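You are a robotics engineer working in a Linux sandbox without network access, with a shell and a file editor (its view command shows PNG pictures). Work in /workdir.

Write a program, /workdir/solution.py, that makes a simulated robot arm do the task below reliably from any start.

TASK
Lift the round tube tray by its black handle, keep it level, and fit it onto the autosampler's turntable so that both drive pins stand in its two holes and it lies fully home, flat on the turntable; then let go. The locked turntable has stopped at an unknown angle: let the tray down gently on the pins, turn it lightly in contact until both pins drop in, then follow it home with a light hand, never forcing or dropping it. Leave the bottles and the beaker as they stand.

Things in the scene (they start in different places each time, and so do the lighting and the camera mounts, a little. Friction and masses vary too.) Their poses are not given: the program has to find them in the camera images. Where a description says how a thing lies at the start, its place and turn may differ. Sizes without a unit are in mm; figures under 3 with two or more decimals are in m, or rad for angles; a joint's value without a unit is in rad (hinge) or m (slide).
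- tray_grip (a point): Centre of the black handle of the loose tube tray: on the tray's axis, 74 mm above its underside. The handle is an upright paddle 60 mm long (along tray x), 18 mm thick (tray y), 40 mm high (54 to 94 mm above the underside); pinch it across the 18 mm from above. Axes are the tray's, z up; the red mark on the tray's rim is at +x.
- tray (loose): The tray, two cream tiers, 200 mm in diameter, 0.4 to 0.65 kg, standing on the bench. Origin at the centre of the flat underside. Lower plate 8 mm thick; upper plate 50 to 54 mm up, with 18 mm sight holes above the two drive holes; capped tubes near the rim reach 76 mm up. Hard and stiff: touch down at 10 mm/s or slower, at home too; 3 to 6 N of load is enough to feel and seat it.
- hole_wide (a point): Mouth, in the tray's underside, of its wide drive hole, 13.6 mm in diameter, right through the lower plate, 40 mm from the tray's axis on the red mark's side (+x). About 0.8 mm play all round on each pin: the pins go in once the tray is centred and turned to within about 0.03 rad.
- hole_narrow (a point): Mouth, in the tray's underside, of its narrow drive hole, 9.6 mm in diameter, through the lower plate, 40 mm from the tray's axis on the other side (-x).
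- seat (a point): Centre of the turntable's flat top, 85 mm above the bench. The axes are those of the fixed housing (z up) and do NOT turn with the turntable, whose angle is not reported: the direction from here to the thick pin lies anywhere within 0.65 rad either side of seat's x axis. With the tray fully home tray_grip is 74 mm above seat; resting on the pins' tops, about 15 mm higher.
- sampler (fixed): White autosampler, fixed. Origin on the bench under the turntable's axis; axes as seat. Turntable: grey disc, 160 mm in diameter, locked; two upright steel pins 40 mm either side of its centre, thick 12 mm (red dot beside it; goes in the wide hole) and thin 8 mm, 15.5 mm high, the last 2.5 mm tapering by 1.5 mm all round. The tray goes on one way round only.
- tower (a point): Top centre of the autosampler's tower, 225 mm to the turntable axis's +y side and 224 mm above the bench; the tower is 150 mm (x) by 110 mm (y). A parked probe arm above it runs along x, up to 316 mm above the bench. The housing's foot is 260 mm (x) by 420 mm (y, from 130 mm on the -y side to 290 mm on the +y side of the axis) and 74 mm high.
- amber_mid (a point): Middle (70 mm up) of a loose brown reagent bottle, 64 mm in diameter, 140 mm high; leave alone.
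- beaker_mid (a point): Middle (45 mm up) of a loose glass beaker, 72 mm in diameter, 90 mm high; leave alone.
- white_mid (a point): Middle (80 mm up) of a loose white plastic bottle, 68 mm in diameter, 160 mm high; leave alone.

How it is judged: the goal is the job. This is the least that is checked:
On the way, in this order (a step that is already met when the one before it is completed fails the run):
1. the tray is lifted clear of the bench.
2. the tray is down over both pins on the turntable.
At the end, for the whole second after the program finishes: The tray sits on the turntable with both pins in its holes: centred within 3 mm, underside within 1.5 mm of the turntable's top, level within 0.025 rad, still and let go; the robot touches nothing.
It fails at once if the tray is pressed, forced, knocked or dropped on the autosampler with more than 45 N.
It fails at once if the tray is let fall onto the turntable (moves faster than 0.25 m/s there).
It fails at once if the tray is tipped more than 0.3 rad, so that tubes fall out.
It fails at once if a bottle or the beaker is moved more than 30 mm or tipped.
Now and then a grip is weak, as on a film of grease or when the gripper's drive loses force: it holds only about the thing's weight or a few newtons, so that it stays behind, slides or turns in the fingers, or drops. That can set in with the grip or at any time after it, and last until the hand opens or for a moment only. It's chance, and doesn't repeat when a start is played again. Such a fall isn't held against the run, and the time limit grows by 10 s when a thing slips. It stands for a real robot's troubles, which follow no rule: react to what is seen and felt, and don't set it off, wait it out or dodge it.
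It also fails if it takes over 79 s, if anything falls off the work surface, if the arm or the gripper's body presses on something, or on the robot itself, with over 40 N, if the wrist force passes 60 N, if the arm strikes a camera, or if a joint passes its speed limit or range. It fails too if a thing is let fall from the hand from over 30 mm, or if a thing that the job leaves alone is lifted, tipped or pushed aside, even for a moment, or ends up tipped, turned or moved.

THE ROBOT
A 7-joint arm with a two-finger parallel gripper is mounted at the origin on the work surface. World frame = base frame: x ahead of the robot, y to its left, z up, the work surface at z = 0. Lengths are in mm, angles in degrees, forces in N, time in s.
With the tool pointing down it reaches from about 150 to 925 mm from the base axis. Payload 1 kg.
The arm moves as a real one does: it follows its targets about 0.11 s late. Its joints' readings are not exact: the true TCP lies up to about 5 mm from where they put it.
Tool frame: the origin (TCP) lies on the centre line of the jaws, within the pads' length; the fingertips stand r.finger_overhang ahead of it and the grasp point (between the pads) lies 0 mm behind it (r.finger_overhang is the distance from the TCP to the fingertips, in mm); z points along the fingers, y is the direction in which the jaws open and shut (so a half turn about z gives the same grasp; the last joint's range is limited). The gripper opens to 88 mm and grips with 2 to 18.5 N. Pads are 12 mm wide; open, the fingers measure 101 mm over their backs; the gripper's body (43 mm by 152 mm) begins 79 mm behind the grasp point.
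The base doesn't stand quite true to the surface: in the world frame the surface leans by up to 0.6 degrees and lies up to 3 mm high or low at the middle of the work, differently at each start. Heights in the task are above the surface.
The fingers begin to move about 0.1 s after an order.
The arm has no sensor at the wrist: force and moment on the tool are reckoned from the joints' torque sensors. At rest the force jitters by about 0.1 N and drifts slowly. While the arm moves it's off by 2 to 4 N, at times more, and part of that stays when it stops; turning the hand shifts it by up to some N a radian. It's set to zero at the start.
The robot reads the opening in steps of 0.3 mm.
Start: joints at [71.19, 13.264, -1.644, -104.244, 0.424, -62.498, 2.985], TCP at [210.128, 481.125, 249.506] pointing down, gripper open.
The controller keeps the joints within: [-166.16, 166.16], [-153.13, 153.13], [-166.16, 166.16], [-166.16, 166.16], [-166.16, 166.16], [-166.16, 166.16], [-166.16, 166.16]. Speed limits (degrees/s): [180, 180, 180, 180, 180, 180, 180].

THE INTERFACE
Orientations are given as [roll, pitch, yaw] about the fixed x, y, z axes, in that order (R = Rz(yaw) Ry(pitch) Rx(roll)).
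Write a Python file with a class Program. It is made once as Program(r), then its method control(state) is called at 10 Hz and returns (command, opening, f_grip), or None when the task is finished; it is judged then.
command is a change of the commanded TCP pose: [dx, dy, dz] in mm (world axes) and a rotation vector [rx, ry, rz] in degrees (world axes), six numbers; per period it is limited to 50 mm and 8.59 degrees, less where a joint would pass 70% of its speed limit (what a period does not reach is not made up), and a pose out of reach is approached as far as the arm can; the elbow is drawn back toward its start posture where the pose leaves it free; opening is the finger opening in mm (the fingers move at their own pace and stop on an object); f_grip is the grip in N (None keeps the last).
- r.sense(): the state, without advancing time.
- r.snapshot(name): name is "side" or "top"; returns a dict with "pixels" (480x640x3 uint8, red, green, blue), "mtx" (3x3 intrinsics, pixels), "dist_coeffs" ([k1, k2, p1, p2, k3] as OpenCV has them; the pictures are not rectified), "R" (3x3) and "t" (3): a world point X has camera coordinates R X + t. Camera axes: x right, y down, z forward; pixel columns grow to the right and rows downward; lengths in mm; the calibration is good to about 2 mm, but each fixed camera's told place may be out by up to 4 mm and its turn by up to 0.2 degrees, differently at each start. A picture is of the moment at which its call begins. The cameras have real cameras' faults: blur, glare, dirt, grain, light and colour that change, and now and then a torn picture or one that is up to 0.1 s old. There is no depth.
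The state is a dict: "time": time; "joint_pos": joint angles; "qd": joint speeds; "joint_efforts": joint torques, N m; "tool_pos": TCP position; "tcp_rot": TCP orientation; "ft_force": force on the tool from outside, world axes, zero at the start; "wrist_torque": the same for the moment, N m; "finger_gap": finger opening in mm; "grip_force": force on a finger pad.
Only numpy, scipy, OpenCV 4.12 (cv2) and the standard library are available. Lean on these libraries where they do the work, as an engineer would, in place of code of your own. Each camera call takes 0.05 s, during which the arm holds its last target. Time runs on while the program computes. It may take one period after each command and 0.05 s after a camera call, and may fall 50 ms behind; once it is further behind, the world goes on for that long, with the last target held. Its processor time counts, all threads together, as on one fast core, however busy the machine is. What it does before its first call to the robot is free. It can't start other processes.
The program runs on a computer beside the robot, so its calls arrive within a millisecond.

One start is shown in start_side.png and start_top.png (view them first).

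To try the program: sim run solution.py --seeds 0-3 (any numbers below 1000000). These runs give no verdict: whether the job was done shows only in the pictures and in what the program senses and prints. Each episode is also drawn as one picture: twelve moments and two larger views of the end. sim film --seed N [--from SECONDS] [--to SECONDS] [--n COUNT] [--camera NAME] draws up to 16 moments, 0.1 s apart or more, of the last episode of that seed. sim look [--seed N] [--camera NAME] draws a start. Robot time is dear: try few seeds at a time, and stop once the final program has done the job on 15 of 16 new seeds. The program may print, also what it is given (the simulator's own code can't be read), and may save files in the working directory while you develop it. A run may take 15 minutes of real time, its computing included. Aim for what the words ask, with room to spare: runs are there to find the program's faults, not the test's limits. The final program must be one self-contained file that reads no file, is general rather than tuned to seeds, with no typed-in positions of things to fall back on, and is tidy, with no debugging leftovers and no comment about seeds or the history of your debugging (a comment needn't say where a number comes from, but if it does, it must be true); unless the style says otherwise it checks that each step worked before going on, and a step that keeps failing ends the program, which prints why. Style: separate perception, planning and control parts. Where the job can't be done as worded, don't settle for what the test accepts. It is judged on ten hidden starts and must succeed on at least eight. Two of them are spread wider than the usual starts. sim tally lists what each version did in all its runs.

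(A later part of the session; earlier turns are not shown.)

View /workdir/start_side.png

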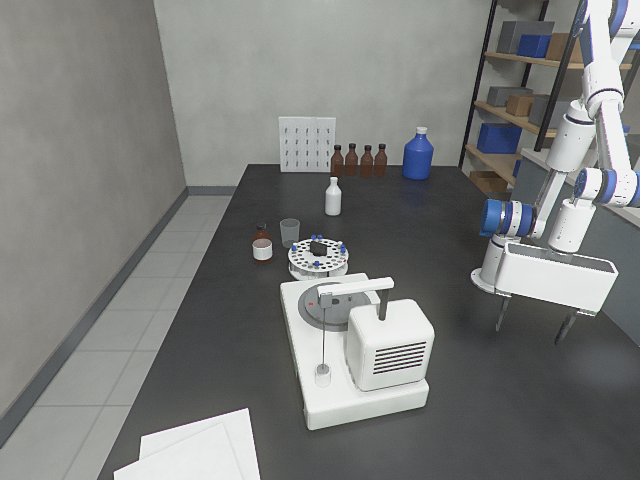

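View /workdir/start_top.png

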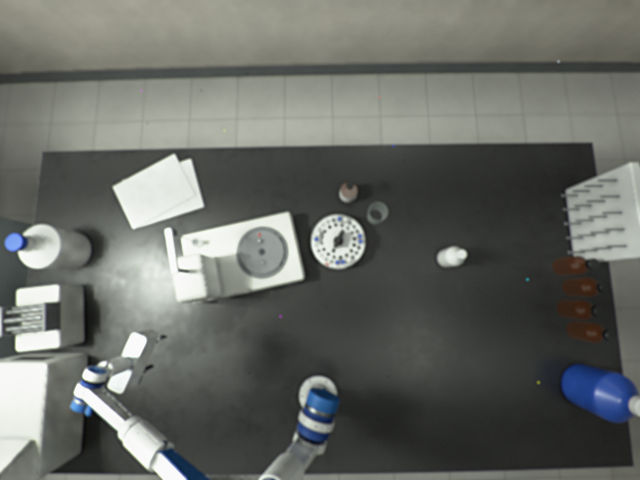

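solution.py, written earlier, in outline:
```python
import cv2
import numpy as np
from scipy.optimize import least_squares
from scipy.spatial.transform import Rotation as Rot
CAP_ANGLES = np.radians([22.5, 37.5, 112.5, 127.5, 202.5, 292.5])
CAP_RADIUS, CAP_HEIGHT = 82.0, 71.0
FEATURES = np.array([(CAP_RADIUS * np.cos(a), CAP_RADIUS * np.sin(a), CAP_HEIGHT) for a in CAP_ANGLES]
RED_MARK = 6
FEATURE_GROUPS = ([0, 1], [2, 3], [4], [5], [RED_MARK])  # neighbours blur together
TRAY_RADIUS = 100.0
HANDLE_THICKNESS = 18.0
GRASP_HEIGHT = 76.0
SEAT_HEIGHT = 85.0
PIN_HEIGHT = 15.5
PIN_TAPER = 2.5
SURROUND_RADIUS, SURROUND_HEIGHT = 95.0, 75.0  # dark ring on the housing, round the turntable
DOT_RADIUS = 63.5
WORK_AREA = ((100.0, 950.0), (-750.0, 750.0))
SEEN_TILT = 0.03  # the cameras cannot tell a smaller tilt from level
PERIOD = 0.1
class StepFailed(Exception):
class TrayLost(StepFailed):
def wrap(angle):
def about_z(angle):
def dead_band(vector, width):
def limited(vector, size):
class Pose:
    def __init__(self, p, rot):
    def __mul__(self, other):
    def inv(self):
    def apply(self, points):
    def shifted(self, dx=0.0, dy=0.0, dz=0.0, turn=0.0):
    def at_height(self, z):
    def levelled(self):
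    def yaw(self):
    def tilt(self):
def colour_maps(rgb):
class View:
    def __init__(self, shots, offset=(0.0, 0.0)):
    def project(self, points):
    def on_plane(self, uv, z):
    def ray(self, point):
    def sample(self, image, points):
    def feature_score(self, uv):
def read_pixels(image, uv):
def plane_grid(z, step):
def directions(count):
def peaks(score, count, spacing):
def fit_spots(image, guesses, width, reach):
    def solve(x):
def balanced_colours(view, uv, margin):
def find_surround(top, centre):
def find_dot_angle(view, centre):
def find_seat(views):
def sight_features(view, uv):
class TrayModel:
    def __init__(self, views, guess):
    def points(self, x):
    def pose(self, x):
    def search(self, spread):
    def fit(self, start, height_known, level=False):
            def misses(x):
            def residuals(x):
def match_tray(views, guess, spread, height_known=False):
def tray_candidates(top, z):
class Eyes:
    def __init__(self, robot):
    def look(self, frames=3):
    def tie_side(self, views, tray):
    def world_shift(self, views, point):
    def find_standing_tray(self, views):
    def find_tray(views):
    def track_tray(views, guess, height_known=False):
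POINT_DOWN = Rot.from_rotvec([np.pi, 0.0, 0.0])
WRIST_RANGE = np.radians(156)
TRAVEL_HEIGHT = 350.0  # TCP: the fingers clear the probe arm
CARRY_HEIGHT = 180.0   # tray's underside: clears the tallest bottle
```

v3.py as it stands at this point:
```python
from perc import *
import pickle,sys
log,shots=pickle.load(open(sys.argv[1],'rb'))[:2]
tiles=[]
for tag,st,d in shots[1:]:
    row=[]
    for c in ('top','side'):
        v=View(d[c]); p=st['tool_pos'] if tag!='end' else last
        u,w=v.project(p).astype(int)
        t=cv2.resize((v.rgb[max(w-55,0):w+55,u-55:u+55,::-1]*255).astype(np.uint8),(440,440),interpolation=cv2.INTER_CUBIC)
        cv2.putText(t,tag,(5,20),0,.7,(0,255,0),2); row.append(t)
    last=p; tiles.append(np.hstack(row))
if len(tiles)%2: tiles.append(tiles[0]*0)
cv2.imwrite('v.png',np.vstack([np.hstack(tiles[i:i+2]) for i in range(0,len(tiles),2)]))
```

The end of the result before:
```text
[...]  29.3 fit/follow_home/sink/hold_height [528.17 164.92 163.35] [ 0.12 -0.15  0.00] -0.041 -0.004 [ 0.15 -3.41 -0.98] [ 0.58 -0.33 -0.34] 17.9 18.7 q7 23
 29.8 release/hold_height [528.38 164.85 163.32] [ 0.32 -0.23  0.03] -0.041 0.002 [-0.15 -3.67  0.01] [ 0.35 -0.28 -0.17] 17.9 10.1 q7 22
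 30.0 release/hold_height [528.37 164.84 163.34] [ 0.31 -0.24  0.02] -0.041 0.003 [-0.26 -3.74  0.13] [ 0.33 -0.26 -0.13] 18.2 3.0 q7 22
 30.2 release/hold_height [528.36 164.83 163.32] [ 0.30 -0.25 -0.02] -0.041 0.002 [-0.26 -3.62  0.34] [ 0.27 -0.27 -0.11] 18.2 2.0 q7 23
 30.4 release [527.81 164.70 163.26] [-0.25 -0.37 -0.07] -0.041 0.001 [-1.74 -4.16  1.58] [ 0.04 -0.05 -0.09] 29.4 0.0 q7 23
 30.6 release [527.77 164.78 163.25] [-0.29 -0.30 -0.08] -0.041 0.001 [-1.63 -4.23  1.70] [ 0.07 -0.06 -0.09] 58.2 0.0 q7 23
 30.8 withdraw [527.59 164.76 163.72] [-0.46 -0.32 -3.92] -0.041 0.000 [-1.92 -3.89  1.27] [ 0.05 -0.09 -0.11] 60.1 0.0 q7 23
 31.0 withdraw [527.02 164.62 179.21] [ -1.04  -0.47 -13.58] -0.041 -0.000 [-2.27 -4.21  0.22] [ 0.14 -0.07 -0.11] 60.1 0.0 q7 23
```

```bash
cd /workdir; cat > fix.py <<'E'
import pickle
u=pickle._Unpickler(open('data/r_13650.pkl','rb'))
try: u.load()
except Exception as e: print(type(e))
ts=[v for v in u.memo.values() if isinstance(v,tuple) and len(v)==3 and isinstance(v[0],str) and isinstance(v[2],dict)]
lg=[v for v in u.memo.values() if isinstance(v,tuple) and len(v)==4 and isinstance(v[0],str) and isinstance(v[1],dict)]
pickle.dump((lg,ts),open('data/r_9.pkl','wb')); print(len(lg),[t[0] for t in ts])
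E
python3 fix.py; rm data/r_13650.pkl; sed -i "s/in shots\[1:\]/in shots[1:9]/" v3.py; python3 v3.py data/r_9.pkl
python3 - <<'E'
import pickle,glob,numpy as np
for f in glob.glob('/workdir/data/r_*.pkl'):
    l=pickle.load(open(f,'rb'))[0]; print(f,[ (round(x[1]['time'],1),np.round(x[1]['tool_pos']-[210.128,481.125,249.506],2).tolist()) for x in l[:3]])
E
```

View /workdir/v.png

```text
<class 'EOFError'>
660 ['start', 'pick/move', 'pick', 'pick', 'pick', 'put_back/set_down', 'put_back/set_down', 'withdraw/move', 'pick/move', 'pick', 'pick']
/workdir/data/r_13643.pkl [(0.0, [-0.08, 0.06, -0.03]), (0.7, [-0.04, 0.07, -0.01]), (0.8, [-0.11, -0.04, 0.62])]
/workdir/data/r_9.pkl [(0.0, [-0.12, -0.02, -0.01]), (0.7, [-0.11, -0.03, -0.01]), (0.8, [-0.14, -0.1, 0.62])]
/workdir/data/r_13641.pkl [(0.0, [-0.23, -0.36, -0.38]), (0.7, [-0.23, -0.35, -0.38]), (0.8, [-0.38, -0.74, 0.01])]
/workdir/data/r_13648.pkl [(0.0, [-0.09, -0.0, -0.37]), (0.7, [-0.08, 0.01, -0.35]), (0.8, [-0.11, -0.04, 0.06])]
```

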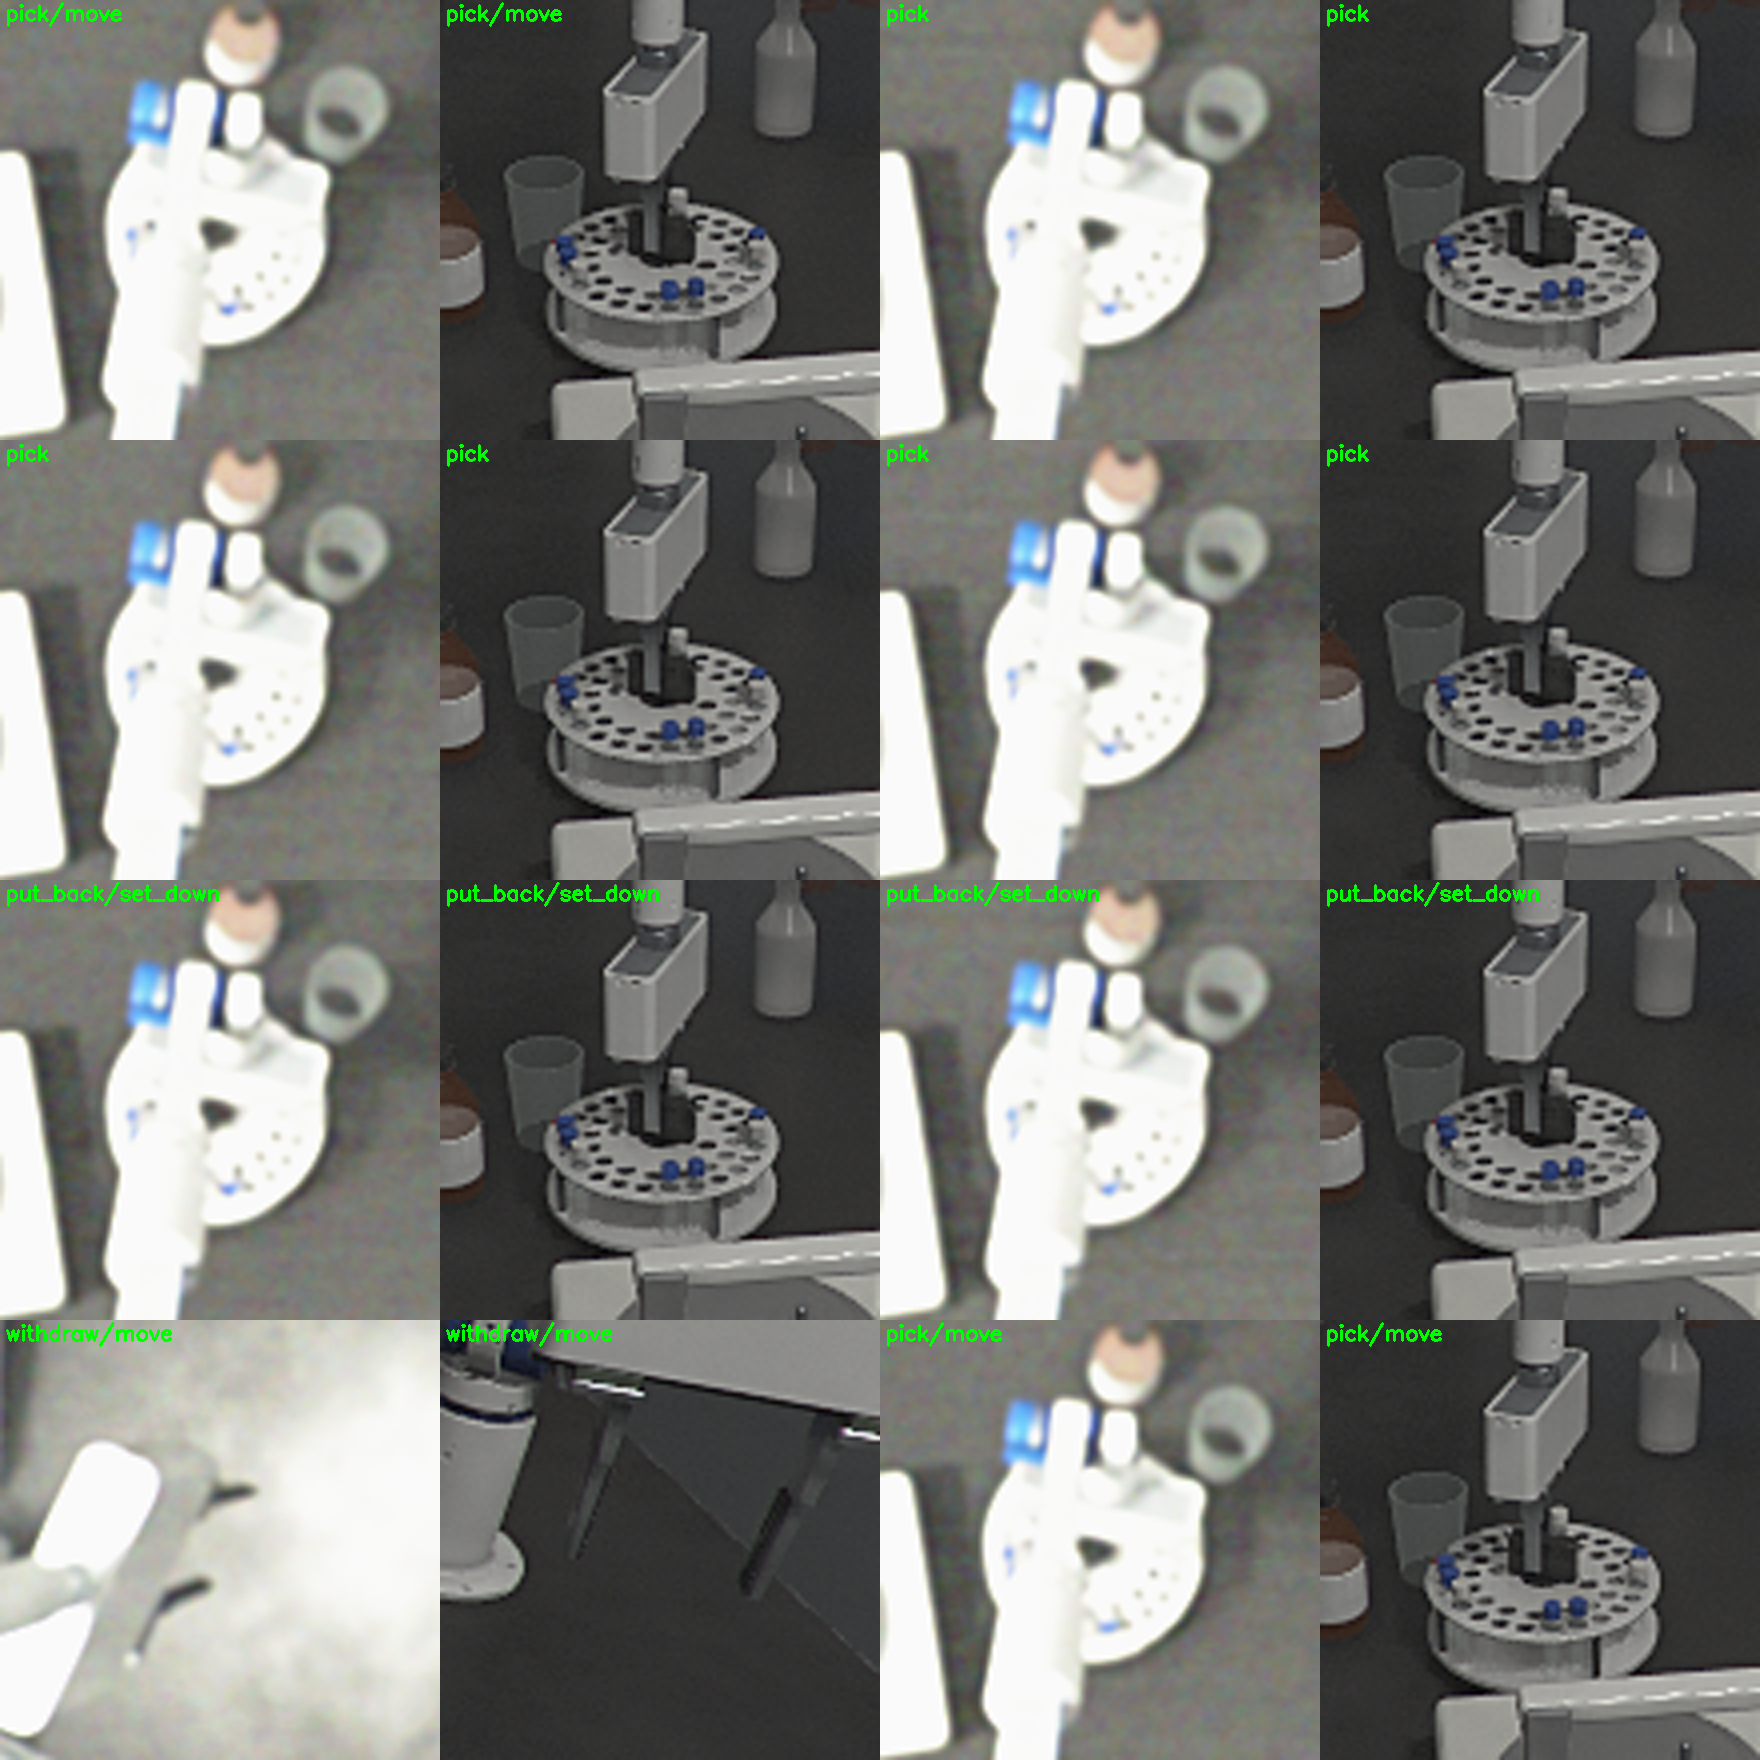

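```bash
cd /workdir; cat > t4.py <<'E'
from solution import *
import pickle,glob,time
np.set_printoptions(precision=2,suppress=True,linewidth=170)
def side_ring(view,c,freeR):
    out=directions(180); green=cv2.GaussianBlur(cv2.extractChannel(view.rgb,1),(0,0),.7)
    rim=view.project(c+95*out); tang=np.roll(rim,-1,0)-np.roll(rim,1,0)
    n=np.stack([tang[:,1],-tang[:,0]],1); n/=np.linalg.norm(n,axis=1)[:,None]; n*=np.sign((n*(rim-rim.mean(0))).sum(1))[:,None]
    def contrast(uv):
        a,b=read_pixels(green,uv+n),read_pixels(green,uv-n); return (a-b)/(a+b+1e-3)
    tr=np.mgrid[-6:6.1:.5,-6:6.1:.5].reshape(2,-1).T
    best=tr[np.argmax(np.clip(contrast(rim+tr[:,None]),0,.2).sum(1))]
    s=np.arange(-2,2.01,.25); uv=rim+best+s[:,None,None]*n
    g=read_pixels(green,uv+.5*n)-read_pixels(green,uv-.5*n); top=g.max(0)
    w=np.maximum(g-.5*top,0)+1e-9; e=s@w/w.sum(0); ok=(top>.35*np.percentile(top,90))&(abs(e)<1)
    dr=((view.project(c+96*out)-rim)*n).sum(1)
    f=least_squares(lambda x:(n@x[:2]+freeR*x[2]*dr-e)[ok],[0,0,0],loss='cauchy',f_scale=.2)
    return best+f.x[:2],f.x[2],ok.sum(),np.median(abs(f.fun))
D=[pickle.load(open(f,'rb')) for f in sorted(glob.glob('data/g*.pkl'))]
for d in D:
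    v=(View(d['top']),View(d['side'])); s=find_seat(v); e=Eyes(None); e.find_standing_tray((v[0],View(d['side'])))
    c=s.at_height(75).p; r=side_ring(v[1],c,0); r2=side_ring(v[1],c,1)
    sv=View(d['side'],r[0]); a=find_dot_angle(sv,s.p)
    print(e.side_offset,r[0],r[2],round(r[3],2),'free',r2[0],round(r2[1],2),round(r2[3],2),a and round(a-s.yaw,3))
# bundle of the tray features
obs=[]
for d in D:
    v=(View(d['top']),View(d['side'])); e=Eyes(None); t=e.find_standing_tray(v)
    obs.append((v,t,[sight_features(x,x.project(t.apply(FEATURES))) for x in v]))
def res(x):
    o=[]
    for i,(v,t,ss) in enumerate(obs):
        y=x[8+5*i:13+5*i]; P=t.shifted(y[0],y[1],turn=y[2]/100)
        for k in (0,1):
            F=np.array([((82+x[0+k])*np.cos(a+x[2]/100),(82+x[k])*np.sin(a+x[2]/100),71+x[3+k]) for a in CAP_ANGLES]+[(95+x[5+k],0,54.5)])
            o.append((v[k].project(P.apply(F[ss[k][0]]))+k*y[3:5]-ss[k][1]).ravel())
    return np.concatenate(o)
f=least_squares(res,np.zeros(8+5*len(obs)),loss='soft_l1',f_scale=.2); print('dR top,side; dang; dH top,side; dmark',f.x[:7],np.std(f.fun))
for fn in ['data/e_10102.pkl','data/r_13643.pkl','data/r_13648.pkl']:
    log,sh=pickle.load(open(fn,'rb')); d=sh[0][2]; v=(View(d['top']),View(d['side'])); s=find_seat(v)
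    ring=find_surround(v[0],s.at_height(75).p); off=side_ring(v[1],s.at_height(75).p,0)[0]
    d=sh[-1][2]; v=(View(d['top']),View(d['side'],off)); o=[]
    for x in v:
        i,px=sight_features(x,x.project(s.apply(FEATURES)))
        f=least_squares(lambda y:(x.project(s.shifted(y[0],y[1],turn=y[2]/100).apply(FEATURES[i]))-px).ravel(),[0,0,0],loss='soft_l1',f_scale=.2); o+=[f.x,len(i)]
    print(fn,'ring-seat',(ring-s.p)[:2],*o)
E
python3 t4.py
```

```text
[ 1.47 -0.12] [ 1.71 -1.32] 99 0.2 free [ 2.34 -0.78] 2.58 0.06 None
[-1.28 -1.01] [-3.34 -0.5 ] 100 0.22 free [-2.21 -1.01] 2.73 0.11 -0.048
[0.12 0.69] [-0.99  0.15] 104 0.19 free [-0.39  0.63] 2.26 0.09 -0.005
[ 0.15 -1.45] [ 1.2  -1.84] 76 0.13 free [ 0.54 -1.45] 2.27 0.05 0.044
[-0.47  1.36] [-0.68  0.27] 70 0.25 free [0.22 0.26] 2.15 0.08 -0.02
[0.03 1.21] [-0.58 -0.09] 76 0.29 free [0.13 0.63] 2.88 0.08 0.021
[ 0.42 -1.13] [-0.67 -0.89] 94 0.3 free [ 0.81 -0.48] 3.98 0.05 0.047
[0.54 2.03] [-0.05  2.24] 72 0.26 free [1.39 2.46] 3.89 0.09 0.052
dR top,side; dang; dH top,side; dmark [-0.09 -0.03 -0.09  0.02 -0.2   2.77  0.82] 0.14970315786781507
data/e_10102.pkl ring-seat [-0.66 -0.1 ] [0.27 0.06 0.23] 7 [-3.   -5.    0.81] 7
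data/r_13643.pkl ring-seat [0.13 0.77] [0.14 0.37 1.03] 7 [-1.88  2.31  2.14] 7
data/r_13648.pkl ring-seat [-0.16 -0.36] [ 0.26 -0.99  0.68] 7 [-2.63 -0.95  0.45] 3
```

```bash
cd /workdir; sed -i 's/c+95\*out/c+98*out/; s/c+96\*out/c+99*out/; s/View(d\[.side.\],r\[0\])/View(d["side"],r2[0])/; s/s.at_height(75).p,0)\[0\]/s.at_height(75).p,1)[0]/' t4.py; python3 t4.py; sed 's/s.at_height(75).p,1)\[0\]/s.at_height(75).p,0)[0]/;s/View(d\[.side.\],r2\[0\])/View(d["side"],r[0])/' t4.py > t5.py; python3 t5.py
```

```text
[ 1.47 -0.12] [ 2.39 -0.66] 109 0.06 free [ 2.36 -0.74] -0.27 0.06 None
[-1.28 -1.01] [-2.03 -1.09] 121 0.12 free [-2.   -1.07] 0.16 0.11 -0.013
[0.12 0.69] [-0.14  0.81] 106 0.11 free [0.11 0.91] 0.64 0.14 -0.034
[ 0.15 -1.45] [ 0.61 -1.19] 93 0.1 free [ 0.51 -1.35] -0.47 0.08 0.013
[-0.47  1.36] [0.42 0.48] 88 0.17 free [0.37 0.32] -0.6 0.1 0.004
[0.03 1.21] [0.17 0.67] 98 0.07 free [0.18 0.69] 0.1 0.07 -0.031
[ 0.42 -1.13] [ 0.44 -0.56] 127 0.18 free [ 0.64 -0.51] 0.68 0.07 -0.002
[0.54 2.03] [1.06 2.44] 109 0.2 free [1.39 2.47] 0.95 0.11 0.012
dR top,side; dang; dH top,side; dmark [-0.09 -0.03 -0.09  0.02 -0.2   2.77  0.82] 0.14970315786781507
data/e_10102.pkl ring-seat [-0.66 -0.1 ] [0.27 0.06 0.23] 7 [ 0.73 -2.97  1.29] 6
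data/r_13643.pkl ring-seat [0.13 0.77] [0.14 0.37 1.03] 7 [-0.19 -1.08  2.21] 7
data/r_13648.pkl ring-seat [-0.16 -0.36] [ 0.26 -0.99  0.68] 7 [ 0.44 -2.91  0.71] 3
[ 1.47 -0.12] [ 2.39 -0.66] 109 0.06 free [ 2.36 -0.74] -0.27 0.06 None
[-1.28 -1.01] [-2.03 -1.09] 121 0.12 free [-2.   -1.07] 0.16 0.11 -0.012
[0.12 0.69] [-0.14  0.81] 106 0.11 free [0.11 0.91] 0.64 0.14 -0.032
[ 0.15 -1.45] [ 0.61 -1.19] 93 0.1 free [ 0.51 -1.35] -0.47 0.08 0.003
[-0.47  1.36] [0.42 0.48] 88 0.17 free [0.37 0.32] -0.6 0.1 -0.003
[0.03 1.21] [0.17 0.67] 98 0.07 free [0.18 0.69] 0.1 0.07 -0.029
[ 0.42 -1.13] [ 0.44 -0.56] 127 0.18 free [ 0.64 -0.51] 0.68 0.07 0.005
[0.54 2.03] [1.06 2.44] 109 0.2 free [1.39 2.47] 0.95 0.11 0.02
dR top,side; dang; dH top,side; dmark [-0.09 -0.03 -0.09  0.02 -0.2   2.77  0.82] 0.14970315786781507
data/e_10102.pkl ring-seat [-0.66 -0.1 ] [0.27 0.06 0.23] 7 [ 0.65 -2.9   1.28] 6
data/r_13643.pkl ring-seat [0.13 0.77] [0.14 0.37 1.03] 7 [-0.22 -0.99  2.21] 7
data/r_13648.pkl ring-seat [-0.16 -0.36] [ 0.26 -0.99  0.68] 7 [-0.02 -2.64  0.68] 3
```

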